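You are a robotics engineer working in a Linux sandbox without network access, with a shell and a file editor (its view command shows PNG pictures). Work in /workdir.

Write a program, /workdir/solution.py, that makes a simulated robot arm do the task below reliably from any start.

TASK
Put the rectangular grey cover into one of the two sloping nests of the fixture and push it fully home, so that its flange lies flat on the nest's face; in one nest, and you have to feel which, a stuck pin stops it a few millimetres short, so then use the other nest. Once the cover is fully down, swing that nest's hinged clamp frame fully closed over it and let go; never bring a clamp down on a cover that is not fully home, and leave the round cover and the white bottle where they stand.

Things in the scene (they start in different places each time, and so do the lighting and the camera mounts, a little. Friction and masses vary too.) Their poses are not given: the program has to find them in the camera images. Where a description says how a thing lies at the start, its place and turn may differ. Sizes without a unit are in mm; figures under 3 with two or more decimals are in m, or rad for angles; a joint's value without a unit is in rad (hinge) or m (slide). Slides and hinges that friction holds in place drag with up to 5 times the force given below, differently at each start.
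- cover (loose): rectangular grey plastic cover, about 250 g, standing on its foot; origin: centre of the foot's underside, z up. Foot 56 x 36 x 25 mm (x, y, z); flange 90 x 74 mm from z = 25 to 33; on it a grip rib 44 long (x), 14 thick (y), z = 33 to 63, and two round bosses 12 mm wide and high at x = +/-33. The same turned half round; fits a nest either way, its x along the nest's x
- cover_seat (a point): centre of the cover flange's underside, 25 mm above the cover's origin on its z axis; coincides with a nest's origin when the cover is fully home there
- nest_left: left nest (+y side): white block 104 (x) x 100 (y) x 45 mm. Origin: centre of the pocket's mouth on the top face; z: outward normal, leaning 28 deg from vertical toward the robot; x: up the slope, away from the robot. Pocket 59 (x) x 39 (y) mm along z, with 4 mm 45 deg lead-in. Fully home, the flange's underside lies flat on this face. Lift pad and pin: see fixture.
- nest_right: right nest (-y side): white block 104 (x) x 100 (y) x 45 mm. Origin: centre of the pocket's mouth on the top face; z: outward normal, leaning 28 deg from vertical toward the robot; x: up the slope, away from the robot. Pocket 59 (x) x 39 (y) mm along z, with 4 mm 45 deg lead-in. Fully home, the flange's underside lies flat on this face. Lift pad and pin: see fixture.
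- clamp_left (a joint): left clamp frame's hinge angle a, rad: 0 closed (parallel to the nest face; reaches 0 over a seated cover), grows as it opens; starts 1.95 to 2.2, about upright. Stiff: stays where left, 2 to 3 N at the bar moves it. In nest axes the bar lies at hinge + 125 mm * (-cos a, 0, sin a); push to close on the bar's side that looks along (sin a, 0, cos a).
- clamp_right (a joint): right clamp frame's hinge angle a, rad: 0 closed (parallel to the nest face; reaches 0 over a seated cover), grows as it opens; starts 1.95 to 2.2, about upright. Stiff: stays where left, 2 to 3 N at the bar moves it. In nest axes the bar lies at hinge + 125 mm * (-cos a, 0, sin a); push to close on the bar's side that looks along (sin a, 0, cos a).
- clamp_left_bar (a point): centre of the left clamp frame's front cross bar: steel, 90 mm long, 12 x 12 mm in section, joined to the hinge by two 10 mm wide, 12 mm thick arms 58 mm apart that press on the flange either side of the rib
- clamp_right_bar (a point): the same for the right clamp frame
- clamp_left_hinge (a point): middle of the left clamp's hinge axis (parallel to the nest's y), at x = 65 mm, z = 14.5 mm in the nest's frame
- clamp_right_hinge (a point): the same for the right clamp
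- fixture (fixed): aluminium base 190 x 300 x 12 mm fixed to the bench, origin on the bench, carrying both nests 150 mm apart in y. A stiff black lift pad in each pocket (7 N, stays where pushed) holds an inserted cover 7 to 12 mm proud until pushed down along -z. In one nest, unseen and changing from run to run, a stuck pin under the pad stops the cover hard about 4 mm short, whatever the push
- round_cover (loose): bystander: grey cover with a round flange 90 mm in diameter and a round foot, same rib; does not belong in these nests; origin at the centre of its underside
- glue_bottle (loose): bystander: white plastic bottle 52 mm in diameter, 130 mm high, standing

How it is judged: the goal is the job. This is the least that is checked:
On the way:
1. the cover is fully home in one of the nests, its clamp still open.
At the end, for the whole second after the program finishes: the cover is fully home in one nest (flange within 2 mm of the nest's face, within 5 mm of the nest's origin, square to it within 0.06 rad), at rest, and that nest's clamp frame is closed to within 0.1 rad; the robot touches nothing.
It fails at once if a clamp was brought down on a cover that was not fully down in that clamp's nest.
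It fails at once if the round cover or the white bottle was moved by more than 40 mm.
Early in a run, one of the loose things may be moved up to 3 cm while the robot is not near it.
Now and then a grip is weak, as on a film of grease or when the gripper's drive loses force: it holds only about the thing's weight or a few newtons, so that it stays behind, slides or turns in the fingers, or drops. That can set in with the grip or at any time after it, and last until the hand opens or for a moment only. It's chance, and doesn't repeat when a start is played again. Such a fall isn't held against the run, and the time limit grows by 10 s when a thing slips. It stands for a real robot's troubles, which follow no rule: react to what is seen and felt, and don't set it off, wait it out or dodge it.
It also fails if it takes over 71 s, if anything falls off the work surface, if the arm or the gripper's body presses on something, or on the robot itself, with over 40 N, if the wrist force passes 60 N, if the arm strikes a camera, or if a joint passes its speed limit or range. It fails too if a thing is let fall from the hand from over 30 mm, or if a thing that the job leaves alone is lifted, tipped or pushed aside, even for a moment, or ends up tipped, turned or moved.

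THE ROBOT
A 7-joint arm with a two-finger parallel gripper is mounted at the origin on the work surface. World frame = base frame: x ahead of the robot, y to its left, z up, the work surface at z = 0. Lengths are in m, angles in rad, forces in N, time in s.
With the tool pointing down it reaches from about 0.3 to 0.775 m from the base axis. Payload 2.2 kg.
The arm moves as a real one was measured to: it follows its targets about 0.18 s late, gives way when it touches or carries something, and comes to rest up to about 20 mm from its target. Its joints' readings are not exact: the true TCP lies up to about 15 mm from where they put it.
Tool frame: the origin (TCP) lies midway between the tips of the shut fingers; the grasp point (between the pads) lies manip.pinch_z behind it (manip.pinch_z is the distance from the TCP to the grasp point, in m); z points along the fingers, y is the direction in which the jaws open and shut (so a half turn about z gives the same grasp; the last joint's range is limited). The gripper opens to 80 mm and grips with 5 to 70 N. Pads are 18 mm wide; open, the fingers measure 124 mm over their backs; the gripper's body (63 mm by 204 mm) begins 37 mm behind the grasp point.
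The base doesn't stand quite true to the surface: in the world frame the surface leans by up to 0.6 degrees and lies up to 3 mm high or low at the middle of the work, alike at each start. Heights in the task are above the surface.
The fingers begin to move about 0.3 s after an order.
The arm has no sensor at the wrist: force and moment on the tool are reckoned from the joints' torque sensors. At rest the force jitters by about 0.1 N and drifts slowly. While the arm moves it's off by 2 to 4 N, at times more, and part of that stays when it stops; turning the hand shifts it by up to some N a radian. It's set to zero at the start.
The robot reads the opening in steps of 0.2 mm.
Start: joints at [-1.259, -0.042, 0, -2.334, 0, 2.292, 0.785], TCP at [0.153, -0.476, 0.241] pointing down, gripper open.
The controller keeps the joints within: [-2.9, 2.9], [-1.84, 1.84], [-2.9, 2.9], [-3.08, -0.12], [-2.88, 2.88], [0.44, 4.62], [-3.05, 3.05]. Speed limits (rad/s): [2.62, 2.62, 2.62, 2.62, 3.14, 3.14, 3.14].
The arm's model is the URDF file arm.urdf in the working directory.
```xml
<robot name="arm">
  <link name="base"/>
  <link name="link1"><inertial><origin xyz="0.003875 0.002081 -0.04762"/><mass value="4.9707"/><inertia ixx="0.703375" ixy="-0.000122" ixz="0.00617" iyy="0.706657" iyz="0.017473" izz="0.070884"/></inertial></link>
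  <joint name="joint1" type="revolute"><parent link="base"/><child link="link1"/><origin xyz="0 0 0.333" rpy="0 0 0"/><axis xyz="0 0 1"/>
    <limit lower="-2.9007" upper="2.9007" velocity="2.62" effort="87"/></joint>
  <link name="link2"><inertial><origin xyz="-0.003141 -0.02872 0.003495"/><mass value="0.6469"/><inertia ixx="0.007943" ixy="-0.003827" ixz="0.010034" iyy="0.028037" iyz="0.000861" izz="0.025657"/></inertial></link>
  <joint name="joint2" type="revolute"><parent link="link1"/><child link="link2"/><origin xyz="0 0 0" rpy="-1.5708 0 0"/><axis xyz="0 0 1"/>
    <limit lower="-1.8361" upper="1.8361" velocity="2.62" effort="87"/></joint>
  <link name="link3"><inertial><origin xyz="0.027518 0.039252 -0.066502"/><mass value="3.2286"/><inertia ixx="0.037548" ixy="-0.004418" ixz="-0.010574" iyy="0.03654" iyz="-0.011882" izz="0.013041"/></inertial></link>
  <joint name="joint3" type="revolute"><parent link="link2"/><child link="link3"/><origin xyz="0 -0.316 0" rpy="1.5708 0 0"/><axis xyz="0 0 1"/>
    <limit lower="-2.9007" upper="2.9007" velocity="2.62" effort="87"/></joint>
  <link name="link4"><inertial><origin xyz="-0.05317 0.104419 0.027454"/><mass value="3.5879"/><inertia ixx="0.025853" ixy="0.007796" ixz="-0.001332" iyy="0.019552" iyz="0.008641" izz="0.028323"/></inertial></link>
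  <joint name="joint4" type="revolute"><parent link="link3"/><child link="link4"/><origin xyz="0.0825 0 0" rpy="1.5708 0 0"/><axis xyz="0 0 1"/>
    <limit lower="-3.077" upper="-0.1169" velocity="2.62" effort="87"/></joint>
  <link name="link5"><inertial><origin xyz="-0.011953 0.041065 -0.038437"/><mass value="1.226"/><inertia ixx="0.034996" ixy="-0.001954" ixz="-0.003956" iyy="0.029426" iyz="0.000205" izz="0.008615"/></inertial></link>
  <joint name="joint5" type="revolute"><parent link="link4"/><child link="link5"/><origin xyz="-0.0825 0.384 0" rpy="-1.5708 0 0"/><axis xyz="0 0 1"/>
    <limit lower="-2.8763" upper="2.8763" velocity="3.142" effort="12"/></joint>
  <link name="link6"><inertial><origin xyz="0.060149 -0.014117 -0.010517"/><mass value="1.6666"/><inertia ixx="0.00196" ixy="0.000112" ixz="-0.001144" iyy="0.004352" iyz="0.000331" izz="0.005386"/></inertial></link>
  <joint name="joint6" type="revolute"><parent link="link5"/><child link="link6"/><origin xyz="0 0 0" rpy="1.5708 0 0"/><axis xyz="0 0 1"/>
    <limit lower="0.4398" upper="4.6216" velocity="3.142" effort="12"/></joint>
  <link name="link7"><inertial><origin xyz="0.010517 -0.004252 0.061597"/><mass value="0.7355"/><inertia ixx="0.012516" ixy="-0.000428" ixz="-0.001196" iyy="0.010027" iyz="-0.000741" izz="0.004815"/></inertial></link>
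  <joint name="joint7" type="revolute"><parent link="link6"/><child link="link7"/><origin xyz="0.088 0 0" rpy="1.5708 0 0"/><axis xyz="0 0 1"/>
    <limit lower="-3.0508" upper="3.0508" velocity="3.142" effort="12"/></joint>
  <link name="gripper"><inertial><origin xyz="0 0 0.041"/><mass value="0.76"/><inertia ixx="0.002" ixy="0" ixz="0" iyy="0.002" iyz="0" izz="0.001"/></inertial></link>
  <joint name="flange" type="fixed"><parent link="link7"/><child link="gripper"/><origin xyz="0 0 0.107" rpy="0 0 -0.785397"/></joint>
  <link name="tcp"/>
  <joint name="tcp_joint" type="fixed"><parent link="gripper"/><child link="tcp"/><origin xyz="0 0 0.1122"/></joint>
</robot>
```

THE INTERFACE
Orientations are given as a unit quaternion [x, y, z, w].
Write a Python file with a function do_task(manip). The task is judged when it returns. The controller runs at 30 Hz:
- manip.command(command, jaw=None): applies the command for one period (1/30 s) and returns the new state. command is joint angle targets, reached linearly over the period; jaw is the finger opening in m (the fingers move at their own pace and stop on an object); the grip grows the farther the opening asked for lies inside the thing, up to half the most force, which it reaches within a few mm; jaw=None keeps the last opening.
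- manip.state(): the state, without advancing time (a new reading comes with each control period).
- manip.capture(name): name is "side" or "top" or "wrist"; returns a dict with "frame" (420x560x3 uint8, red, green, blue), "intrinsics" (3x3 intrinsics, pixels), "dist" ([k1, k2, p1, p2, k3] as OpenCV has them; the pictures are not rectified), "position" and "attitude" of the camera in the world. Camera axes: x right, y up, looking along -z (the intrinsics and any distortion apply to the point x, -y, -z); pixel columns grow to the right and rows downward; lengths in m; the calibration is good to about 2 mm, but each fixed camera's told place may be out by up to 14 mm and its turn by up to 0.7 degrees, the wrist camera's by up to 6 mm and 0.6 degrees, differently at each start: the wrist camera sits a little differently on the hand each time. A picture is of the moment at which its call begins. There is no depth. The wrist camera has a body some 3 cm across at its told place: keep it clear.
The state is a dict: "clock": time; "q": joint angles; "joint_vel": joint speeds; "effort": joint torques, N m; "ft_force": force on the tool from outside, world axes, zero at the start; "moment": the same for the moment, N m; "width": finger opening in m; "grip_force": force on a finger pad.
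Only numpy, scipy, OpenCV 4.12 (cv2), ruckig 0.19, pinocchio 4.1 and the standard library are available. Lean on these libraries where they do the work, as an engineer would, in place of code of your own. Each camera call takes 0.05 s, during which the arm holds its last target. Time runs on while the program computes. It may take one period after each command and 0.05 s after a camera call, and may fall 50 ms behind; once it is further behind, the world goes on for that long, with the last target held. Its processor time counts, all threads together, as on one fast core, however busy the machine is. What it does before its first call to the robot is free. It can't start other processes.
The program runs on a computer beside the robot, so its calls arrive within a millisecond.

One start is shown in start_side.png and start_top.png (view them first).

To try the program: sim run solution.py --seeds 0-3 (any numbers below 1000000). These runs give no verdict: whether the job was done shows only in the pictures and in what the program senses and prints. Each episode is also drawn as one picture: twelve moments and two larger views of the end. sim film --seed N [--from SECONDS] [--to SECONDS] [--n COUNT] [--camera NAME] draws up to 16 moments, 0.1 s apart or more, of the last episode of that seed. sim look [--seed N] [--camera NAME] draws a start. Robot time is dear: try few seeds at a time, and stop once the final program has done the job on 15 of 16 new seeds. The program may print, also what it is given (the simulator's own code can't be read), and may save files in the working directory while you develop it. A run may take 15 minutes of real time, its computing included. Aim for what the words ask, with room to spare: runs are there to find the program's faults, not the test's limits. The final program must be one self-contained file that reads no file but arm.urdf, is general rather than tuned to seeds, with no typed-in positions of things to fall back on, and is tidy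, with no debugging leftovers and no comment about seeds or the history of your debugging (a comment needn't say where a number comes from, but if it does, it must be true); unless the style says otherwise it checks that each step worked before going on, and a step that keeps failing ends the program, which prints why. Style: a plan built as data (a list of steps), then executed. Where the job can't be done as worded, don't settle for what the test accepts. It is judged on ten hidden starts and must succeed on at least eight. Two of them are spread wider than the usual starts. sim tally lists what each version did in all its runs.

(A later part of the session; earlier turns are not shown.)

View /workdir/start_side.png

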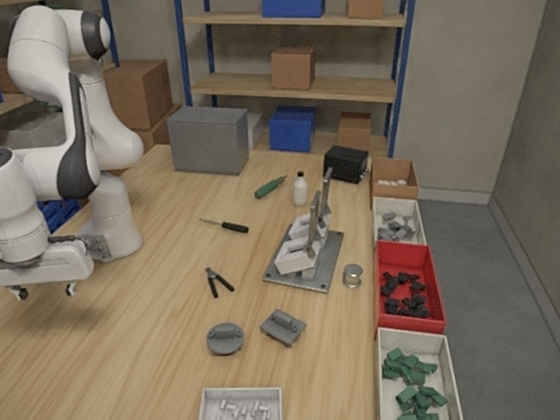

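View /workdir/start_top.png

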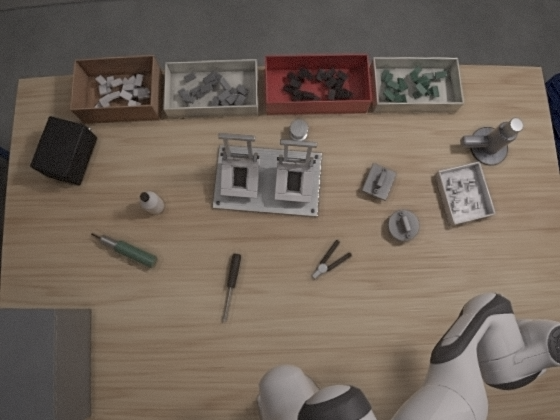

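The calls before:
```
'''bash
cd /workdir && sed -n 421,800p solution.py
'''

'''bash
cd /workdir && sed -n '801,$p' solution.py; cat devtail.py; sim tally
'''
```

```text

def measure_clamp(view, nest, others):
    """The rough angle of a nest's clamp; one that is not seen at all is taken as upright."""
    angles = np.arange(0, 1.6, 0.04)
    scores = []
    for angle in angles:
        pose = nest @ clamp_frame(angle)
        points, directions = CLAMP.seen_from(view, pose, others)
        if len(points) < 15:
            scores.append(0)
            continue
        contrast = view.contrast_across(apply(pose, points), directions @ pose[:3, :3].T, 2)[2]
        best = np.maximum(contrast.max(1), 0)
        scores.append(np.sum(best / (best + 12)) / max(len(points), 80))
    return angles[np.argmax(scores)] if max(scores) > 0.4 else CLAMP_OPEN


class PlanView:
    """A picture redrawn as a map of the level plane at a given height."""

    def __init__(self, view, height, x_range, y_range, cell):
        x, y = grid(x_range, y_range, cell)
        self.cell = cell
        self.points = np.stack([x, y, np.full_like(x, height)], -1)
        colours = view.sample(view.project(self.points))
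        self.brightness = np.log(colours.mean(-1) + 8)
        tint = (colours[..., 0] - colours[..., 2]) / (colours.sum(-1) + 10)
        self.greyness = np.clip(1 - tint / np.percentile(tint, 70), 0, 1).astype(np.float32)

    def stencil(self, half_x, half_y, angle=0.0):
        """Coordinates in mm, turned by angle, of a patch of cells about its middle."""
        nx, ny = int(half_x / self.cell), int(half_y / self.cell)
        u, v = np.mgrid[-nx:nx + 1, -ny:ny + 1] * self.cell / MM
        return u * np.cos(angle) + v * np.sin(angle), v * np.cos(angle) - u * np.sin(angle)


def mean_under(image, mask):
    return cv2.filter2D(image, -1, (mask / mask.sum()).astype(np.float32))


def spot_fixture(view):
    """Rough pose of the fixture: two dark pockets in bright, colourless blocks."""
    plan = PlanView(view, NEST_HEIGHT - 5 * MM, (0.3, 0.8), (-0.35, 0.42), 3 * MM)
    x, y = np.abs(plan.stencil(0.05, 0.05))
    block = (x < 42) & (y < 44) & ((x > 30) | (y > 24))
    pocket = mean_under(plan.brightness, block) - mean_under(plan.brightness, (x < 20) & (y < 14))
    pocket = np.maximum(pocket, 0) * mean_under(plan.greyness, block) ** 2
    pocket[pocket < cv2.dilate(pocket, np.ones((15, 15)))] = 0
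    cells = np.argsort(-pocket, axis=None)[:12]
    peaks = list(zip(pocket.ravel()[cells], plan.points.reshape(-1, 3)[cells]))
    pairs = [(min(a, b), left, right) for a, left in peaks for b, right in peaks
             if abs(np.linalg.norm(left - right) - 0.15) < 0.012 and left[1] - right[1] > 0.1]
    if not pairs:
        raise StepFailed("the top camera does not show the fixture")
    _, left, right = max(pairs, key=lambda pair: pair[0])
    middle, across = (left + right) / 2, left - right
    return shift(*middle[:2], NEST_HEIGHT) @ turn(z=np.arctan2(-across[0], across[1]))


def spot_covers(view, x_range, y_range, fixture):
    """Rough poses of dark grey patches with the flange's outline, the likeliest first."""
    plan = PlanView(view, FLANGE_TOP, x_range, y_range, 2 * MM)
    darkness = np.median(plan.brightness) - plan.brightness
    likeness = np.clip(plan.greyness + np.clip(darkness, -1, 0.5), 0, 1.2) * (darkness < 1.5)
    likeness[PLATE.moved(fixture @ shift(z=FLANGE_TOP - 6 * MM)).distance(plan.points) < 0] = 0
    blob = (cv2.blur(likeness, (32, 32)) - 0.7 * cv2.blur(likeness, (70, 70)))
    blob *= cv2.blur(plan.greyness, (32, 32)) > 0.25

    angles = np.radians(np.arange(0, 180, 5))
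    rays = np.linspace(0, 2 * np.pi, 60, endpoint=False)
    bearing = rays - angles[:, None]
    flange = 1 / np.maximum(np.abs(np.cos(bearing)) / 45, np.abs(np.sin(bearing)) / 37)
    outlines = np.r_[flange, np.full((1, len(rays)), 45.0)] * MM      # the last one is round
    slides = np.stack(grid((-5, 6), (-5, 6), 1), -1).reshape(-1, 2)

    def along(centres, radii):
        cells = centres[:, None, None] + (radii / plan.cell)[..., None] * np.c_[np.cos(rays), np.sin(rays)]
        table = cells[..., ::-1].reshape(-1, len(rays), 2).astype(np.float32)
        return cv2.remap(likeness, table, None, cv2.INTER_LINEAR).reshape(cells.shape[:-1])

    found = []
    while len(found) < 6 and blob.max() > 0.12:
        cell = np.unravel_index(blob.argmax(), blob.shape)
        cv2.circle(blob, (int(cell[1]), int(cell[0])), 30, 0, -1)
        centres = slides + cell
        step = along(centres, outlines - 3.5 * MM) - along(centres, outlines + 3.5 * MM)
        score = np.clip(step, -0.5, 0.5).mean(-1) * 2
        place, angle = np.unravel_index(score[:, :-1].argmax(), score[:, :-1].shape)
        rating = score[place, angle] - 3 * max(0, score[:, -1].max() - score[place, angle])
        position = plan.points[0, 0, :2] + centres[place] * plan.cell
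        found.append((rating, shift(*position) @ turn(z=angles[angle])))
    return [pose for _, pose in sorted(found, key=lambda item: -item[0])]


# ---------------------------------------------------------------- kinematics

MODEL = pin.buildModelFromUrdf("arm.urdf")
DATA = MODEL.createData()
TCP, FLANGE = MODEL.getFrameId("tcp"), MODEL.getFrameId("gripper")
Q_LOW, Q_HIGH = MODEL.lowerPositionLimit + 0.06, MODEL.upperPositionLimit - 0.06
SWIVEL_STIFFNESS = np.array([1, 1, 10, 1, 1, 1, 1])      # keeps the elbow from wandering
Q_MARGIN = np.array([0.25, 0.25, 0.25, 0.08, 0.25, 0.25, 0.25])


def tool_pose(q):
    pin.forwardKinematics(MODEL, DATA, q)
    return pin.updateFramePlacement(MODEL, DATA, TCP).homogeneous


def jacobian(q, frame=TCP):
    return pin.computeFrameJacobian(MODEL, DATA, q, frame, pin.LOCAL_WORLD_ALIGNED)


def near_limits(q):
    """How far each joint lies inside the margin at either end of its range (signed)."""
    return q - np.clip(q, Q_LOW + Q_MARGIN, Q_HIGH - Q_MARGIN)


def solve_near(target, seed, turn_weight=0.15, tether=2e-5, rounds=20):
    """Joints close to seed that put the tool at target, and the error that is left (m)."""
    weights = np.array([1, 1, 1, turn_weight, turn_weight, turn_weight])
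    q, tether = seed, tether * SWIVEL_STIFFNESS
    for _ in range(rounds):
        pose = tool_pose(q)
        error = weights * np.r_[target[:3, 3] - pose[:3, 3],
                                pin.log3(target[:3, :3] @ pose[:3, :3].T)]
        matrix = weights[:, None] * jacobian(q)
        inside = near_limits(q) / Q_MARGIN
        barrier = 2e-5 * inside ** 2 / np.maximum(1.03 - np.abs(inside), 0.03) ** 2
        step = np.linalg.solve(matrix.T @ matrix + np.diag(tether + 6 * barrier + 0.5 * error @ error),
                               matrix.T @ error + tether * (seed - q) - barrier * near_limits(q))
        q = np.clip(q + step * min(1, 0.4 / (np.abs(step).max() + 1e-9)), Q_LOW, Q_HIGH)
        if np.abs(step).max() < 1e-4:
            break
    return q, np.linalg.norm(error)


def within_reach(point):
    """The point, moved out from the base if the elbow would have to fold too far."""
    outward = max(1, 0.32 / np.linalg.norm(point[:2]))
    return point * (outward, outward, 1)


def choose_joints(target, q_now, then=None):
    """The best of several elbow swivels for target and a move to the pose `then`: joints, cost."""
    azimuth = np.arctan2(target[1, 3], target[0, 3])
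    twist = np.pi / 4 + azimuth - np.arctan2(target[1, 0], target[0, 0])
    twist = (twist + np.pi) % (2 * np.pi) - np.pi
    twists = [twist] if abs(twist) < 2.2 else [twist, twist - np.copysign(2 * np.pi, twist)]
    options = []
    for swivel in (-0.9, -0.45, 0, 0.45, 0.9):
        for last in np.clip(twists, -2.6, 2.6):
            q, error = solve_near(target, np.array([azimuth - 0.9 * swivel, 0.3, swivel, -2.2, 0, 2.6, last]))
            cost = (300 * error + np.sum((near_limits(q) / Q_MARGIN) ** 2)
                    + 0.3 * q[2] ** 2 + 0.2 * q[4] ** 2 + 0.4 * np.abs(q - q_now).max())
            if then is not None:
                q_then, error = solve_near(then, q)
                cost += 300 * error + 2 * np.abs(q_then - q).max()
            options.append((cost, q))
    cost, q = min(options, key=lambda option: option[0])
    return q, cost


# ---------------------------------------------------------------- clearance

def surface_points(solid, spacing):
    axes = [np.linspace(-h, h, int(2 * h / spacing) + 2) for h in solid.half]
    points = np.stack(np.meshgrid(*axes), -1).reshape(-1, 3)
    return apply(solid.pose, points[(np.abs(points) > solid.half - 1e-9).any(1)])


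HAND_POINTS = np.concatenate([
    surface_points(box((-31.5, 31.5), (-102, 102), (-112, -46)), 18 * MM),      # body
    surface_points(box((52, 92), (-1, 39), (-112, -72)), 21 * MM),              # camera
    surface_points(box((-42, 42), (-42, 42), (-250, -112)), 30 * MM)])          # wrist
COVER_POINTS = np.concatenate([surface_points(solid, 20 * MM) for solid in COVER.solids[:3]])


def fingers(width, margin=0):
    """The two fingers in the tool's frame, grown by margin (mm)."""
    inner = width / MM / 2
    return [box((-half - margin, half + margin), (side * (inner - margin), side * (inner + back + margin)),
                (root, tip + margin))
            for side in (1, -1) for half, back, root, tip in ((9, 14, -20, 0), (11, 24, -46, -20))]


def hand_points(width):
    return np.concatenate([HAND_POINTS] + [surface_points(f, 15 * MM) for f in fingers(width)])


def fixture_solids(fixture):
    """Nests, hinge brackets, the room that the open clamps may take, plate and bench."""
    solids = [PLATE, box((-2000, 2000), (-2000, 2000), (-200, -NEST_HEIGHT / MM))]
    for side in SIDES:
        nest = nest_frame(side)
        solids += [box((-52, 52), (-50, 50), (-45, 0), nest),
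                   box((52, 75), (-58, 58), (-45, 24), nest),
                   box((-6, 125), (-45, 45), (-20, 20), nest @ clamp_frame(2.075))]
    return [solid.moved(fixture) for solid in solids]


def bench_clutter(fixture):
    """The room kept for loose things: a layer on the bench, bottle-high left of the fixture."""
    return [box((-2000, 2000), (-2000, 2000), (-200, 65 - NEST_HEIGHT / MM), fixture),
            box((-300, 300), (170, 600), (-200, 130 - NEST_HEIGHT / MM), fixture)]


def clearance(tool_poses, points, solids):
    """Least distance to the solids of the tool's points, for each tool pose."""
    world = np.array([apply(pose, points) for pose in tool_poses])
    return np.min([solid.distance(world).min(1) for solid in solids], axis=0)


# ---------------------------------------------------------------- moving

# How the arm follows its targets: springs and dampers in the joints and at the flange, and
# joint friction.  Fitted to logged motions.
JOINT_SPRING = np.diag([40.0, 30, 50, 25, 35, 25, 10])
JOINT_DAMPER = np.diag([4.0, 6, 5, 5, 3, 2, 1])
FLANGE_SPRING = np.diag([370.0] * 3 + [10] * 3)
FLANGE_DAMPER = np.diag([25.0] * 3 + [1.1] * 3)
FRICTION = np.array([0.75, 0.85, 0.9, 0.9, 0.5, 0.43, 0.37])
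DELAY_TICKS = 3
JOINT_SPEED = 0.6 * MODEL.velocityLimit
OPEN, SHUT = 0.08, 0.0
THINNEST_GRIP = 9 * MM


def refined(path, count):
    """A smooth joint path of count points through the given ones, within the joints' ranges."""
    spline = CubicSpline(np.linspace(0, 1, len(path)), path)
    return np.clip(spline(np.linspace(0, 1, count)), Q_LOW - 0.005, Q_HIGH + 0.005)


def timed(path, speed):
    """Joint targets, one per period, along a joint path, with the TCP no faster than speed."""
    path = refined(path, 100)
    places = np.array([tool_pose(q)[:3, 3] for q in path])
    seconds = np.maximum(np.linalg.norm(np.diff(places, axis=0), axis=1) / speed,
                         np.abs(np.diff(path, axis=0) / JOINT_SPEED).max(1))
    seconds = uniform_filter1d(maximum_filter1d(seconds, 9), 9)
    knots = np.r_[0, np.cumsum(seconds + 1e-6)]
    request, profile = ruckig.InputParameter(1), ruckig.Trajectory(1)
    request.target_position, request.max_velocity = [knots[-1]], [1.0]
    request.max_acceleration, request.max_jerk = ([2.0], [10.0]) if speed > 0.15 else ([5.0], [40.0])
    ruckig.Ruckig(1).calculate(request, profile)
    times = np.minimum(np.arange(DT, profile.duration + DT, DT), profile.duration)
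    return CubicSpline(knots, path)([profile.at_time(t)[0][0] for t in times])


class Arm:
    """Follows joint references, making up for the arm's lag, friction and sag."""

    def __init__(self, manip):
        self.manip = manip
        self.state = manip.state()
        self.reference = np.array(self.state["q"])
        self.speed = np.zeros(7)
        self.past = deque([self.reference], maxlen=DELAY_TICKS + 1)
        self.forces = deque([np.array(self.state["ft_force"])], maxlen=3)
        self.force_zero = np.zeros(3)
        self.bias = np.zeros(7)
        self.push = np.zeros(3)
        self.jaw = OPEN
        self.last_gripping = self.pose      # where the fingers last had something between them

    @property
    def pose(self):
        return tool_pose(np.asarray(self.state["q"]))

    @property
    def goal(self):
        return tool_pose(self.reference)

    @property
    def width(self):
        return self.state["width"]

    @property
    def force(self):
        return np.mean(self.forces, axis=0) - self.force_zero

    def tare(self):
        self.force_zero = np.mean(self.forces, axis=0)

    def tick(self, q=None, yielding=False):
        """One period.  A yielding arm does not work off its position error."""
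        q = self.reference if q is None else q
        speed = (q - self.reference) / DT
        acceleration = np.clip((speed - self.speed) / DT, -6, 6)
        self.reference, self.speed = q, speed
        flange = jacobian(q, FLANGE)
        spring = JOINT_SPRING + flange.T @ FLANGE_SPRING @ flange
        damper = JOINT_DAMPER + flange.T @ FLANGE_DAMPER @ flange
        error = np.zeros(7) if yielding else self.past[0] - self.state["q"]
        self.bias = np.clip(self.bias + 2.0 * DT * spring @ np.clip(error, -0.03, 0.03), -12, 12)
        torque = (self.bias + damper @ speed + 0.8 * pin.crba(MODEL, DATA, q) @ acceleration
                  + 0.75 * FRICTION * np.tanh(speed / 0.02 + error / 0.006)
                  + jacobian(q)[:3].T @ self.push)
        self.past.append(q)
        self.state = self.manip.command(q + np.linalg.solve(spring, torque), self.jaw)
        self.forces.append(np.array(self.state["ft_force"]))
        if self.width > THINNEST_GRIP:
            self.last_gripping = self.pose

    def wait(self, seconds, yielding=False):
        for _ in range(round(seconds / DT)):
            self.tick(yielding=yielding)

    def settle(self, tolerance=3 * MM, patience=0.7):
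        """Hold until the tool is at rest near its goal."""
        self.wait(DELAY_TICKS * DT)
        for _ in range(round(patience / DT)):
            before = self.pose
            self.tick()
            lever = np.array([1, 1, 1, 0.15, 0.15, 0.15])
            if (np.linalg.norm(offset(before, self.pose) * lever) < 0.25 * MM
                    and np.linalg.norm(offset(self.goal, self.pose) * lever) < tolerance):
                return

    def give_in(self):
        """Stop pushing and take the place reached as the reference."""
        self.reference, self.speed = np.array(self.state["q"]), np.zeros(7)
        self.past.extend([self.reference] * self.past.maxlen)
        self.push = np.zeros(3)

    def follow(self, path, speed, force_limit=np.inf, yielding=False, dragging=False):
        """Follow a joint path; stops and returns False if the force passes the limit.

        When dragging a load, the arm keeps up along the path and yields across it.
        """
        for q in timed(np.array(path), speed):
            way = tool_pose(q)[:3, 3] - self.goal[:3, 3]
            if dragging and np.linalg.norm(way) > 1e-5:
                way /= np.linalg.norm(way)
                lag = (tool_pose(self.past[0]) - self.pose)[:3, 3] @ way
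                self.push = way * np.clip(np.linalg.norm(self.push) + 1500 * lag * DT, 0, 25)
            self.tick(q, yielding or dragging)
            if np.linalg.norm(self.force) > force_limit:
                self.give_in()
                return False
        return True

    def through(self, poses, speed, **options):
        path = [self.reference]
        for pose in poses:
            q, _ = solve_near(pose, path[-1], turn_weight=0.08)
            miss = offset(pose, tool_pose(q))
            if np.linalg.norm(miss[:3]) > 6 * MM or np.linalg.norm(miss[3:]) > 0.25:
                raise StepFailed("a pose on the way is out of reach")
            path.append(q)
        return self.follow(path, speed, **options)

    def slide(self, target, speed, **options):
        """Move the tool to target in a straight line."""
        start = self.goal
        step = offset(start, target)
        return self.through([nudge(start, step * part) for part in np.linspace(0, 1, 7)[1:]],
                            speed, **options)

    def curve(self, q_goal, vias):
        """Joint path to q_goal whose TCP rounds the corners at the given points."""
        controls = np.array([self.goal[:3, 3], *vias, tool_pose(q_goal)[:3, 3]])
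        degree = min(3, len(controls) - 1)
        knots = np.r_[[0] * degree, np.linspace(0, 1, len(controls) - degree + 1), [1] * degree]
        spline = BSpline(knots, controls, degree)
        parts = np.linspace(0, 1, 21)
        progress = parts ** 2 * (3 - 2 * parts) if vias else parts
        path = self.reference + np.outer(progress, q_goal - self.reference)
        for index in range(1, len(parts) - 1):
            pose = tool_pose(path[index])
            pose[:3, 3] = within_reach(spline(parts[index]))
            path[index] = solve_near(pose, path[index], turn_weight=0.1, tether=1e-3, rounds=10)[0]
        return path

    def press(self, direction, force, travel, still=0.3 * MM):
        """Build up a force along direction and hold it until the tool has stopped moving.

        Returns False if the tool goes farther than travel or the force does not come.
        """
```

```text
        effort = float(self.push @ direction)
        farthest = self.goal[:3, 3] @ direction + travel
        depths = deque(maxlen=8)
        for _ in range(round(4 / DT)):
            missing = force + self.force @ direction
            running = len(depths) > 1 and depths[-1] - depths[-2] > 0.03 * DT
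            effort = np.clip(effort + np.clip(4 * missing, -80, 0 if running else 55) * DT, 0, force + 20)
            self.push = effort * direction
            self.tick(yielding=True)
            depths.append(self.pose[:3, 3] @ direction)
            if missing < 2 and len(depths) == depths.maxlen and np.ptp(depths) < still:
                return True
            if depths[-1] > farthest:
                break
        return False

    def ease_off(self, seconds=0.35):
        """Take the push away gradually and let the reference meet the tool."""
        push, start, end = self.push, self.reference, np.array(self.state["q"])
        for part in np.linspace(0, 1, round(seconds / DT) + 1)[1:]:
            self.push = (1 - part) * push
            self.reference = start + part * (end - start)
            self.tick(yielding=True)

    def set_jaw(self, opening, yielding=False):
        """Order an opening and wait until the fingers have reached it or stopped."""
        self.jaw = opening
        widths = deque(maxlen=4)
        for count in range(round(2 / DT)):
            self.tick(yielding=yielding)
            widths.append(self.width)
            if abs(self.width - opening) < 2 * MM or (count * DT > 0.6 and np.ptp(widths) < 0.3 * MM):
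                return

    def look(self, camera="wrist"):
        self.state = self.manip.state()
        shot = self.manip.capture(camera)
        if camera != "wrist":
            return View(shot)
        return View(shot, self.pose, fingers(self.width, 4), last_row=375)


# ---------------------------------------------------------------- the job

class CoverLost(StepFailed):
    """The cover is out of the hand, or rests on something so that the hand may open."""


class NestBlocked(StepFailed):
    """The cover came to a hard stop short of home."""


PITCH = np.radians(12)      # the hand leans in its grip, so that it stands more upright at a nest
TIP_EDGE = (-9 * MM, 0, 0)  # the fingertips' edge that then touches first, in the tool's frame
GRIP_HEIGHT = 41 * MM
HOVER_GAP = 42 * MM
HOME_GAP = 1.7 * MM         # a larger gap under the flange means that the cover is not home
TOUCH_FORCE = 28.0
PUSH_FORCE = 46.0           # above the stiffest lift pad, below the wrist's limit
CLAMP_FORCE = 24.0
FIRM_GRIP = 20.0
HANDOVER = 1.1              # clamp angle at which pulling gives way to pressing
GOOD_FIT, FAIR_FIT = 0.55, 0.45
RESTING = (10, 10, 8, 0.02, 0.02, 0.2)
IN_HAND = (8, 4, 8, 0.015, 0.1, 0.015)


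def hand_down(pitch=PITCH):
    """The tool pointing along -z with the camera on the -x side."""
    return turn(y=np.pi + pitch)


def seated(nest, gap=0.0):
    """The cover's pose in a nest, with a gap under its flange."""
    return nest @ shift(z=gap - FOOT_HEIGHT)


def raised(pose, frame, height):
    """The pose moved along a frame's z axis."""
    return shift(*(height * frame[:3, 2])) @ pose


def cover_solids(cover, margin=0.0):
    return [Box(cover @ solid.pose, solid.half + margin) for solid in COVER.solids]


@dataclass
class Grasp:
    """A way to take the cover by its rib."""
    flip: float
    pitch: float = PITCH
    aside: float = 0.0      # closing off centre draws the cover away from an obstacle
    roll: float = 0.0
    height: float = GRIP_HEIGHT

    @property
    def opening(self):
        return min(OPEN, 46 * MM + 2 * abs(self.aside))

    def tool(self, cover, above=0.0):
        return (cover @ turn(z=self.flip) @ shift(-2 * MM, self.aside, self.height + above)
                @ turn(x=self.roll) @ hand_down(self.pitch))

    def drawback(self):
        return (abs(self.aside) / 0.008 + abs(self.roll) / 0.08 + (PITCH - self.pitch) / 0.15
                + (self.height - GRIP_HEIGHT) / 0.005)


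class Job:
    """What is known about the scene, and the steps that act on it."""

    def __init__(self, manip):
        self.arm = Arm(manip)
        self.start_joints = self.arm.reference
        self.fixture = None             # its pose, as last seen
        self.top_error = np.zeros(3)    # from the top camera's positions to the wrist camera's
        self.guesses = []               # where the cover may be
        self.cover = None               # its pose where it last rested
        self.stand = None               # its pose where it first stood on the bench
        self.held = None                # its pose in the tool's frame, while it is in the hand
        self.face_joints = {}           # per nest, the joints with the fingertips on its face
        self.hover_joints = {}          # per nest, the joints with the hand over it
        self.fixture_from = {}          # per nest, the fixture's pose as seen from over it
        self.side = "right"
        self.blocked = set()
        self.clamp_angle = CLAMP_OPEN
        self.bar_gap = np.inf           # how far above its closed place the bar was felt to stop

    @property
    def nest(self):
        return self.fixture @ nest_frame(self.side)

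    @property
    def level_fixture(self):
        return shift(*self.fixture[:3, 3]) @ turn(z=heading(self.fixture))

    def note(self, text):
        print(f"{self.arm.state['clock']:5.1f} s  {text}")

    # -- getting about

    def travel(self, q_goal, margin=15 * MM):
        """Go to q_goal by the first route that keeps clear of the fixture and the loose things."""
        frame = self.level_fixture
        points = hand_points(max(self.arm.width, self.arm.jaw))
        if self.held is not None:
            points = np.r_[points, apply(self.held, COVER_POINTS)]
        a, b = (apply(inv(frame), p[:3, 3]) for p in (self.arm.goal, tool_pose(q_goal)))
        top = max(a[2], b[2])
        routes = [[]]
        routes += [[(x, a[1], top), (x, b[1], top)] for x in (-0.08, -0.15)]
        routes += [[(*a[:2], top + rise), (*b[:2], top + rise)] for rise in (0.05, 0.12)]
        routes += [[(a[0], y, top), (b[0], y, top)] for y in (-0.3, -0.45)]
        routes += [[(a[0], y, top), (x, y, top), (b[0], y, top)]
                   for y in (-0.3, -0.4, 0.3) for x in (-0.08, -0.15)]
        routes += [[(*a[:2], 0.18), (*a[:2], 0.25), (*b[:2], 0.25), (*b[:2], 0.18)]]
        least_lack, best = np.inf, None
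        for vias in routes:
            path = self.arm.curve(q_goal, [apply(frame, via) for via in vias])
            poses = np.array([tool_pose(q) for q in refined(path, 36)])
            # Either end of the way may lie closer to things than the margin.
            lack = 0
            for solids in fixture_solids(frame), bench_clutter(frame):
                room = clearance(poses, points, solids)
                wanted = [room[end] - 4 * MM + 0.1 * np.linalg.norm((poses - poses[end])[:, :3, 3], axis=1)
                          for end in (0, -1)]
                lack = max(lack, np.max(np.minimum(np.minimum(*wanted), margin) - room))
            if lack < least_lack:
                least_lack, best = lack, path
            if lack <= 0:
                break
        if least_lack > margin:
            raise StepFailed("there is no clear route")
        self.arm.follow(best, 0.45)

    def go_to(self, target):
        self.travel(choose_joints(target, self.arm.reference)[0])

    # -- measuring

    def refit_fixture(self, view, cover):
        """Trim the fixture's pose, as far as it shows past the cover."""
        known, local = self.fixture_from[self.side], nest_frame(self.side)
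        fit = fit_shape(view, FIXTURE, known, (2, 2, 2, 0.005, 0.005, 0.005),
                        cover_solids(cover, 2 * MM), reaches=(7, 5, 4, 3))
        moved = np.linalg.norm(offset(known @ local, fit.pose @ local)[:3])
        self.fixture = fit.pose if fit.support > GOOD_FIT and moved < 4 * MM else known

    def check_width(self):
        if not THINNEST_GRIP < self.arm.width < 20 * MM:
            raise CoverLost("the fingers do not hold the rib")

    def refit_held(self, view):
        """Measure how the cover sits in the fingers; returns how far it has moved in them."""
        self.check_width()
        expected, rib = view.tool @ self.held, shift(z=50 * MM)
        near = [expected @ shift(z=z * MM) for z in (0, -3, 3, -6, 6)]
        fit = search_shape(view, COVER, near, 9 * MM, IN_HAND)
        if fit.rating < 0.7:
            slid = [expected @ shift(z=z * MM) @ rib @ turn(y=swing) @ inv(rib)
                    for z in (6, 0, -6, -12, -18) for swing in np.linspace(-0.45, 0.45, 7)]
            fit = max(fit, search_shape(view, COVER, slid, 9 * MM, IN_HAND, tries=5),
                      key=lambda f: f.rating)
        if fit.support < FAIR_FIT:
            raise StepFailed("the wrist camera does not make out the cover in the hand")
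        self.held = inv(view.tool) @ fit.pose
        return offset(expected, fit.pose)

    def height_over_face(self):
        """How far the fingertips are above the place where they touched this nest's face."""
        touched = apply(tool_pose(self.face_joints[self.side]), TIP_EDGE)
        return (apply(self.arm.pose, TIP_EDGE) - touched) @ self.nest[:3, 2]

    # -- steps: the fixture

    def survey(self):
        view = self.arm.look("top")
        self.fixture = spot_fixture(view)
        self.guesses = spot_covers(view, BENCH_X, BENCH_Y, self.fixture)[:2]

    def measure_fixture(self):
        rough = self.fixture
        self.go_to(rough @ turn(y=-SLOPE) @ shift(-0.01, 0, 0.12) @ hand_down())
        self.arm.settle(10 * MM)
        guesses = [rough @ shift(z=z) @ turn(z=yaw) for z in (0, 0.012) for yaw in (-0.05, 0, 0.05)]
        fit = search_shape(self.arm.look(), FIXTURE, guesses, 0.05, (15, 15, 15, 0.02, 0.02, 0.1))
        if fit.support < GOOD_FIT:
            raise StepFailed("the wrist camera does not make out the nests")
        self.fixture = fit.pose
        self.top_error = fit.pose[:3, 3] - rough[:3, 3]
        self.guesses = [shift(*self.top_error) @ guess for guess in self.guesses]

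    def feel_face(self, side):
        """Put the fingertips on a nest's face either side of the pocket, and remember where."""
        nest = self.fixture @ nest_frame(side)
        self.arm.jaw = 62 * MM
        on_face = nest @ shift(z=2 * MM) @ hand_down()
        lookout = nest @ shift(10 * MM, 0, 55 * MM) @ hand_down()
        q_face, _ = choose_joints(on_face, self.arm.reference, then=lookout)
        self.travel(solve_near(raised(on_face, nest, 25 * MM), q_face)[0])
        self.arm.settle(4 * MM)
        self.arm.tare()
        self.arm.slide(raised(on_face, nest, -8 * MM), 0.04, force_limit=7, yielding=True)
        firm = self.arm.press(-nest[:3, 2], TOUCH_FORCE, 8 * MM)
        self.face_joints[side] = np.array(self.arm.state["q"])
        self.arm.ease_off(0.2)
        self.arm.slide(lookout, 0.14)
        if not firm:
            raise StepFailed("the fingertips did not meet the nest's face")

    def measure_nest(self, side):
        """The joints' errors differ from place to place, so each nest is measured from over it."""
        self.arm.settle(5 * MM)
        guesses = [self.fixture @ shift(z=z * MM) for z in (0, -4, 4)]
        fit = search_shape(self.arm.look(), FIXTURE, guesses, 9 * MM, (5, 5, 5, 0.01, 0.01, 0.015))
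        if fit.support < FAIR_FIT:
            raise StepFailed("the wrist camera does not make out the nest")
        self.fixture = self.fixture_from[side] = fit.pose
        self.hover_joints[side] = self.arm.reference

    # -- steps: taking the cover

    def choose_grasp(self, cover):
        """The plainest grasp that the arm can reach with room for the hand."""
        reach = {(flip, pitch): choose_joints(Grasp(flip, pitch).tool(cover, 0.04), self.arm.reference)[1]
                 for flip in (0, np.pi) for pitch in (PITCH, 0)}
        grasps = [Grasp(flip, pitch, aside * MM, roll, GRIP_HEIGHT + up * MM)
                  for flip, pitch in reach for aside in (0, -12, 12, -24, 24)
                  for roll in (0, -0.12, 0.12, -0.24, 0.24) for up in (0, 6)
                  if reach[flip, pitch] < 5 and aside * roll <= 0]
        grasps.sort(key=lambda g: g.drawback() + reach[g.flip, g.pitch])
        solids = fixture_solids(self.level_fixture)
        best_room, best = 0, None
        for grasp in grasps:
            room = clearance([grasp.tool(cover, h) for h in (0, 0.04)], HAND_POINTS, solids).min()
            if room > 10 * MM:
                return grasp
            if room > best_room:
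                best_room, best = room, grasp
        if best is None:
            raise StepFailed("the hand has no room to grasp the cover")
        return best

    def look_from_above(self, guess):
        """A wrist picture of the place where the cover is guessed to be."""
        frame, options = self.level_fixture, []
        solids = fixture_solids(frame)
        try:
            flips = [self.choose_grasp(guess).flip]
        except StepFailed:
            flips = [0, np.pi]
        away = guess[:3, 3] - frame[:3, 3]
        away = np.r_[away[:2], 0] / (np.linalg.norm(away[:2]) + 1e-9)
        for above, aside in ((0.11, 0), (0.11, 0.04), (0.2, 0.04), (0.26, 0)):
            for flip in flips:
                target = shift(*(aside * away)) @ Grasp(flip).tool(guess, above)
                q, cost = choose_joints(target, self.arm.reference)
                room = clearance([tool_pose(q)], hand_points(OPEN), solids)[0]
                options.append((min(room, 0.02), -cost, q))
            if max(option[0] for option in options) >= 0.02:
                break
        self.arm.jaw = OPEN
        self.travel(max(options, key=lambda option: option[:2])[2])
        self.arm.settle(10 * MM)
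        return self.arm.look()

    def clear_hand(self):
        """Open the hand, back away, and think of where the cover may have ended up."""
        lost_at = self.arm.last_gripping[:2, 3]
        if np.linalg.norm(lost_at - self.cover[:2, 3]) < 0.05:
            self.guesses = [self.cover]
        else:
            self.guesses = [shift(*lost_at, 0.03) @ turn(z=heading(self.fixture))]
        self.cover = self.held = None
        self.arm.ease_off(0.1)
        self.arm.set_jaw(max(self.arm.jaw, 40 * MM), yielding=True)
        self.arm.slide(self.arm.goal @ shift(z=-45 * MM), 0.14)

    def search_bench(self):
        """Move out of the top camera's way and look for the cover again."""
        self.travel(self.start_joints)
        self.arm.settle(10 * MM)
        seen_from_top = shift(*-self.top_error) @ self.fixture
        spots = spot_covers(self.arm.look("top"), BENCH_X, BENCH_Y, seen_from_top)
        self.guesses = [shift(*self.top_error) @ spot for spot in spots[:1]]

    def identify_cover(self, view, guess):
        """The cover's pose if the picture shows it: as guessed, standing nearby, or fallen."""
< truncated lines 329-349 >
...ove(guess), guess)
        if self.cover is None:
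            raise StepFailed("the cover is nowhere to be seen with its rib up")

    def reach_for_cover(self):
        grasp = self.choose_grasp(self.cover)
        self.arm.jaw = grasp.opening
        self.go_to(grasp.tool(self.cover, 0.04))
        self.arm.settle()
        guesses = [self.cover @ shift(z=z * MM) for z in (0, -4, 4)]
        fit = search_shape(self.arm.look(), COVER, guesses, 15 * MM, (5, 5, 4, 0.02, 0.02, 0.05), tries=5)
        if fit.rating < GOOD_FIT:
            raise CoverLost("the cover is not where it was seen")
        self.cover = fit.pose
        self.arm.tare()
        if not self.arm.slide(grasp.tool(self.cover), 0.06, force_limit=10):
            self.arm.slide(raised(self.arm.pose, self.cover, 1.5 * MM), 0.05)
        self.arm.settle(patience=0.3)
        if offset(self.cover, self.arm.pose)[2] > 54 * MM:
            raise CoverLost("the fingers did not get down beside the rib")

    def grip_cover(self):
        self.arm.set_jaw(SHUT, yielding=True)
        self.check_width()
        if self.arm.state["grip_force"] < FIRM_GRIP:
            raise CoverLost("the grip is weak")
        # The jaws centre the rib and square it, whichever way round the cover stands.
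        loose = inv(self.arm.pose) @ self.cover
        up, place = loose[:3, 2], loose[:3, 3]
        self.held = shift(place[0], 0, place[2]) @ turn(y=np.arctan2(up[0], up[2]))
        try:
            self.refit_held(self.arm.look())
        except StepFailed as failure:
            raise CoverLost(failure) from None

    def lift_cover(self):
        """Lift a little, see that the cover came along, then lift it clear."""
        start = self.arm.goal
        if self.stand is None:
            self.stand = start @ self.held
        self.arm.tare()
        free = self.arm.slide(raised(start, self.cover, 12 * MM), 0.08, force_limit=25)
        self.arm.settle(10 * MM)
        slip = self.refit_held(self.arm.look())
        if not free or slip[2] < -5 * MM or abs(slip[4]) > 0.12 or self.arm.state["grip_force"] < FIRM_GRIP:
            self.arm.slide(start, 0.06, force_limit=10, yielding=True)
            raise CoverLost("the cover does not come along properly")
        place = apply(inv(self.fixture), self.cover[:3, 3])
        if place[2] > -0.04:
            clear = raised(start, self.fixture @ turn(y=-SLOPE), HOVER_GAP)
        else:
            clear = shift(z=max(-0.009 - place[2], 0.04)) @ start
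        self.arm.slide(clear, 0.14)
        self.check_width()

    def put_down(self):
        """Stand the cover on the bench where it was taken from."""
        self.go_to(raised(self.stand, self.stand, 78 * MM) @ inv(self.held))
        self.arm.settle(5 * MM)
        self.arm.tare()
        self.arm.slide(raised(self.stand, self.stand, -8 * MM) @ inv(self.held), 0.06, force_limit=8)
        self.cover = self.stand

    # -- steps: seating it

    def bring_to_nest(self):
        self.fixture = self.fixture_from[self.side]
        target = seated(self.nest, HOVER_GAP) @ shift(6 * MM) @ inv(self.held)
        self.travel(solve_near(target, self.hover_joints[self.side])[0])
        self.check_width()

    def line_up(self):
        """Bring the cover's foot square over the pocket, seeing both in one picture."""
        for attempt in range(4):
            self.arm.settle(5 * MM)
            view = self.arm.look()
            swing = abs(self.refit_held(view)[4])
            if swing > (0.1 if attempt else 0.25):
                self.put_down()
                raise CoverLost("the cover turns in the fingers")
            self.refit_fixture(view, view.tool @ self.held)
            error = offset(seated(self.nest), view.tool @ self.held)
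            aligned = np.linalg.norm(error[:2]) < 12 * MM and np.linalg.norm(error[3:]) < 0.08
            self.arm.slide(seated(self.nest, 31 * MM if aligned else HOVER_GAP) @ inv(self.held), 0.1)
            if aligned:
                self.arm.settle(1.5 * MM)
                return
        raise StepFailed("the cover does not come to rest over the pocket")

    def insert(self):
        self.check_width()
        self.arm.tare()
        self.arm.slide(seated(self.nest, 6 * MM) @ inv(self.held), 0.045, force_limit=20, yielding=True)
        self.arm.press(-self.nest[:3, 2], 18, 20 * MM, still=1 * MM)
        self.arm.ease_off(0.2)
        gap = offset(seated(self.nest), self.arm.pose @ self.held)[2]
        if gap > 17 * MM:
            self.arm.slide(raised(self.arm.goal, self.nest, HOVER_GAP - gap), 0.1)
            raise StepFailed("the cover's foot did not enter the pocket")
        self.cover = seated(self.nest, max(gap, 0))
        self.check_width()

    def push_home(self):
        """Loosen the grip and push on the flange, so that the fingertips tell its height."""
        self.arm.set_jaw(22 * MM, yielding=True)
        self.held = None
        square = self.nest @ hand_down()
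        square[:3, 3] = self.arm.goal[:3, 3]
        self.arm.slide(square, 0.05)
        self.arm.slide(raised(square, self.nest, -25 * MM), 0.04, force_limit=10, yielding=True)
        force = PUSH_FORCE + (5 if self.side in self.blocked else 0)
        firm = self.arm.press(-self.nest[:3, 2], force, 16 * MM)
        gap = self.height_over_face() - FLANGE_THICKNESS
        self.arm.ease_off()
        self.note(f"  the {self.side} nest stops the flange {gap / MM:.1f} mm above its face")
        self.cover = seated(self.nest, max(gap, 0))
        if not firm or gap < -2.5 * MM:
            raise CoverLost("the fingertips did not come to rest on the flange")
        if gap > HOME_GAP:
            self.blocked.add(self.side)
            self.side = "left" if self.side == "right" else "right"
            raise NestBlocked("the cover does not go home in this nest")

    def check_home(self):
        """Let go, and see that the cover has stayed flat in the nest."""
        self.arm.jaw = 50 * MM
        self.arm.slide(raised(self.arm.goal, self.nest, 50 * MM), 0.1)
        self.arm.settle(10 * MM)
        view = self.arm.look()
        self.refit_fixture(view, seated(self.nest))
        fit = search_shape(view, COVER, [seated(self.nest)], 3 * MM, (2, 2, 1.5, 0.01, 0.01, 0.04))
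        if fit.support < FAIR_FIT or np.abs(offset(seated(self.nest), fit.pose)[:3]).max() > 5 * MM:
            raise CoverLost("the cover is not seen in its seat")

    # -- steps: the clamp

    def at_clamp(self, angle, spot, lean, along):
        """The leaning tool, with the point `along` its tip at a spot in the bar's frame (mm)."""
        inboard = -SIDES[self.side] * np.interp(angle, (0.3, 1.5), (8, 0))
        place = apply(self.nest @ clamp_frame(angle), np.array([spot[0], inboard, spot[1]]) * MM)
        return shift(*place) @ turn(z=heading(self.fixture)) @ hand_down(-lean) @ shift(-along * MM)

    def hooking(self, angle, lift=0.0):
        """The shut fingertips reaching over the bar and down behind it."""
        return self.at_clamp(angle, (7, 6 + lift), np.radians(8), along=9)

    def pressing(self, angle, lift=0.0):
        """The end of the shut fingertips standing on the bar's outer edge."""
        lean = np.radians(np.interp(angle, (0, HANDOVER), (10, -5)))
        rock = 12 * max(0, np.sin(SLOPE - angle - lean))
        return self.at_clamp(angle, (-6, 6 + rock + lift), lean, along=4)

    def pull_clamp(self):
        """Reach behind the upright clamp and pull it over toward the robot."""
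        if self.clamp_angle < HANDOVER + 0.2:
            return
        self.arm.jaw = SHUT
        behind = self.hooking(self.clamp_angle, lift=28)
        over = shift(z=38 * MM) @ behind
        frame = self.level_fixture
        (x, y, _), (_, _, z) = (apply(inv(frame), pose[:3, 3]) for pose in (self.arm.goal, over))
        vias = [apply(frame, (min(x, -0.03), y, z + rise)) for rise in (-0.04, 0.02)]
        q_over, _ = choose_joints(over, self.arm.reference, then=self.hooking(HANDOVER))
        self.arm.follow(self.arm.curve(q_over, vias), 0.3)
        self.arm.settle(5 * MM)
        self.arm.tare()
        if not self.arm.slide(behind, 0.08, force_limit=12):
            self.arm.slide(over, 0.1)
            raise StepFailed("the fingers met something behind the clamp")
        arc = [self.hooking(self.clamp_angle, lift) for lift in (21, 14, 7)]
        arc += [self.hooking(angle) for angle in np.linspace(self.clamp_angle, HANDOVER, 14)]
        free = self.arm.through(arc, 0.08, force_limit=30, dragging=True)
        self.arm.wait(0.2, yielding=True)
        self.arm.ease_off(0.2)
        if not free:
            self.arm.slide(shift(z=50 * MM) @ self.arm.goal, 0.1)
            raise StepFailed("the clamp does not give way")
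        self.clamp_angle = HANDOVER
        self.arm.slide(self.hooking(HANDOVER, lift=20), 0.1)

    def press_clamp(self):
        """Stand the fingertips on the bar and press it down to its stop."""
        self.arm.jaw = SHUT
        self.arm.slide(self.pressing(self.clamp_angle, lift=20), 0.1)
        self.arm.set_jaw(SHUT)
        self.arm.settle()
        self.arm.tare()
        arc = [self.pressing(self.clamp_angle, lift) for lift in (13, 6)]
        arc += [self.pressing(angle) for angle in np.linspace(self.clamp_angle, 0.04, 14)]
        self.arm.through(arc, 0.075, force_limit=30, dragging=True)
        firm = self.arm.press(-self.nest[:3, 2], CLAMP_FORCE, 16 * MM)
        self.bar_gap = self.height_over_face() - BAR_TOP if firm else np.inf
        self.arm.ease_off()
        self.arm.slide(raised(self.arm.goal, self.nest, 35 * MM), 0.12)

    def check_clamp(self):
        self.arm.jaw = OPEN
        self.arm.slide(self.nest @ shift(-10 * MM, 0, 90 * MM) @ hand_down(), 0.14)
        self.arm.settle(10 * MM)
        view = self.arm.look()
        self.refit_fixture(view, seated(self.nest))
        seen = measure_clamp(view, self.nest, cover_solids(seated(self.nest)))
        self.note(f"  the bar was felt {self.bar_gap / MM:.1f} mm above its closed place")
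        if seen > 0.35 or not -7 * MM < self.bar_gap < 3 * MM:
            self.clamp_angle = min(seen + 0.15, CLAMP_OPEN)
            raise StepFailed("the clamp is not fully closed")


# ---------------------------------------------------------------- the plan

@dataclass
class Step:
    name: str
    action: object
    args: tuple = ()
    retry_from: str = None      # where to go on from when the step fails; itself by default
    tries: int = 3


PLAN = [
    Step("survey the bench", Job.survey),
    Step("measure the fixture", Job.measure_fixture),
    Step("feel the left nest's face", Job.feel_face, ("left",)),
    Step("measure the left nest", Job.measure_nest, ("left",)),
    Step("feel the right nest's face", Job.feel_face, ("right",)),
    Step("measure the right nest", Job.measure_nest, ("right",)),
    Step("find the cover", Job.find_cover, tries=2),
    Step("reach for the cover", Job.reach_for_cover, retry_from="find the cover"),
    Step("grip the cover", Job.grip_cover, tries=4),
    Step("lift the cover", Job.lift_cover, tries=4),
    Step("bring it to the nest", Job.bring_to_nest),
    Step("line it up", Job.line_up),
    Step("insert it", Job.insert, retry_from="line it up"),
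    Step("push it home", Job.push_home, tries=4),
    Step("check that it is home", Job.check_home),
    Step("pull the clamp over", Job.pull_clamp, tries=2),
    Step("press the clamp shut", Job.press_clamp),
    Step("check the clamp", Job.check_clamp, retry_from="pull the clamp over"),
]
RESUME_AT = {CoverLost: "find the cover", NestBlocked: "grip the cover"}


def do_task(manip):
    job = Job(manip)
    names = [step.name for step in PLAN]
    failures = dict.fromkeys(names, 0)
    index = 0
    while index < len(PLAN):
        step = PLAN[index]
        job.note(step.name)
        try:
            step.action(job, *step.args)
            index += 1
        except StepFailed as failure:
            job.note(f"  {failure}")
            failures[step.name] += 1
            if failures[step.name] >= step.tries:
                print(f"Giving up, '{step.name}' keeps failing: {failure}")
                return
            index = names.index(RESUME_AT.get(type(failure), step.retry_from or step.name))
    job.note("done")


import pickle as _pk, traceback as _tb, hashlib as _h
np.set_printoptions(precision=4,suppress=True,linewidth=170)
_real=do_task; _LOG=[]; _FITS=[]; _ARM=[]
_ss=search_shape
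def search_shape(view,shape,guesses,span,sigma,others=(),tries=3):
    f=_ss(view,shape,guesses,span,sigma,others,tries)
    n={id(COVER):'COVER',id(FIXTURE):'FIXTURE',id(CLAMP):'CLAMP'}[id(shape)]
    o=offset(guesses[0],f.pose)
    if VERBOSE: print('         fit',len(_FITS),n,'%.2f'%f.support,f.holes,(o[:3]*1e3).round(1),o[3:].round(3))
    _FITS.append(dict(shot=view._shot,tool=view.tool,width=view._w,t=view._t,shape=n,guesses=guesses,span=span,sigma=sigma,others=[(b.pose,b.half) for b in others],pose=f.pose,support=f.support))
    return f
_vi=View.__init__
def _vinit(self,shot,*a,**k):
    _vi(self,shot,*a,**k); self._shot=shot; self._w=_ARM[0].width; self._t=_ARM[0].state['clock']; _SHOTS.append((self._t,shot,self.tool,self._w))
_SHOTS=[]
View.__init__=_vinit
_ai=Arm.__init__
def _ainit(self,m): _ai(self,m); _ARM.append(self)
Arm.__init__=_ainit
_tk=Arm.tick
def _tick(self,*a,**k):
    _tk(self,*a,**k); _LOG.append((self.state,self.reference,self.force,self.push,self.bias))
Arm.tick=_tick
VERBOSE=True
def do_task(manip):
    try: _real(manip)
    except Exception: print(_tb.format_exc())
    finally:
        name=_h.md5(_SHOTS[0][1]['position'].tobytes()).hexdigest()[:5]; print('log',name)
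        _pk.dump((_LOG,_FITS,_SHOTS),open('d/r_%s.pkl'%name,'wb'))

version 1, probe0.py: 2 runs, on seeds 0-1; peak wrist force 0 N, highest fall 0 mm, largest shift of a thing to be left alone 0 mm
version 2, probe1.py: 2 runs, on seeds 0-1; peak wrist force 4 N, highest fall 0 mm, largest shift of a thing to be left alone 0 mm
version 3, trial.py: 1 runs, on seeds 0; peak wrist force 6 N, highest fall 0 mm, largest shift of a thing to be left alone 0 mm
version 4, trial.py: 1 runs, on seeds 0; peak wrist force 43 N, highest fall 0 mm, largest shift of a thing to be left alone 0 mm
version 5, trial2.py: 4 runs, on seeds 0-3; peak wrist force 45 N, highest fall 0 mm, largest shift of a thing to be left alone 0 mm
version 6, trial.py: 4 runs, on seeds 4-7; peak wrist force 46 N, highest fall 0 mm, largest shift of a thing to be left alone 0 mm
version 7, trial2.py: 8 runs, on seeds 8-15; peak wrist force 4 N, highest fall 60 mm, largest shift of a thing to be left alone 49 mm
version 8, trial2.py: 4 runs, on seeds 11-14; peak wrist force 44 N, highest fall 50 mm, largest shift of a thing to be left alone 9 mm
version 9, trial.py: 6 runs, on seeds 21-22,26,35,37,41; peak wrist force 46 N, highest fall 0 mm, largest shift of a thing to be left alone 0 mm
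The program as it stands hasn't run.
```

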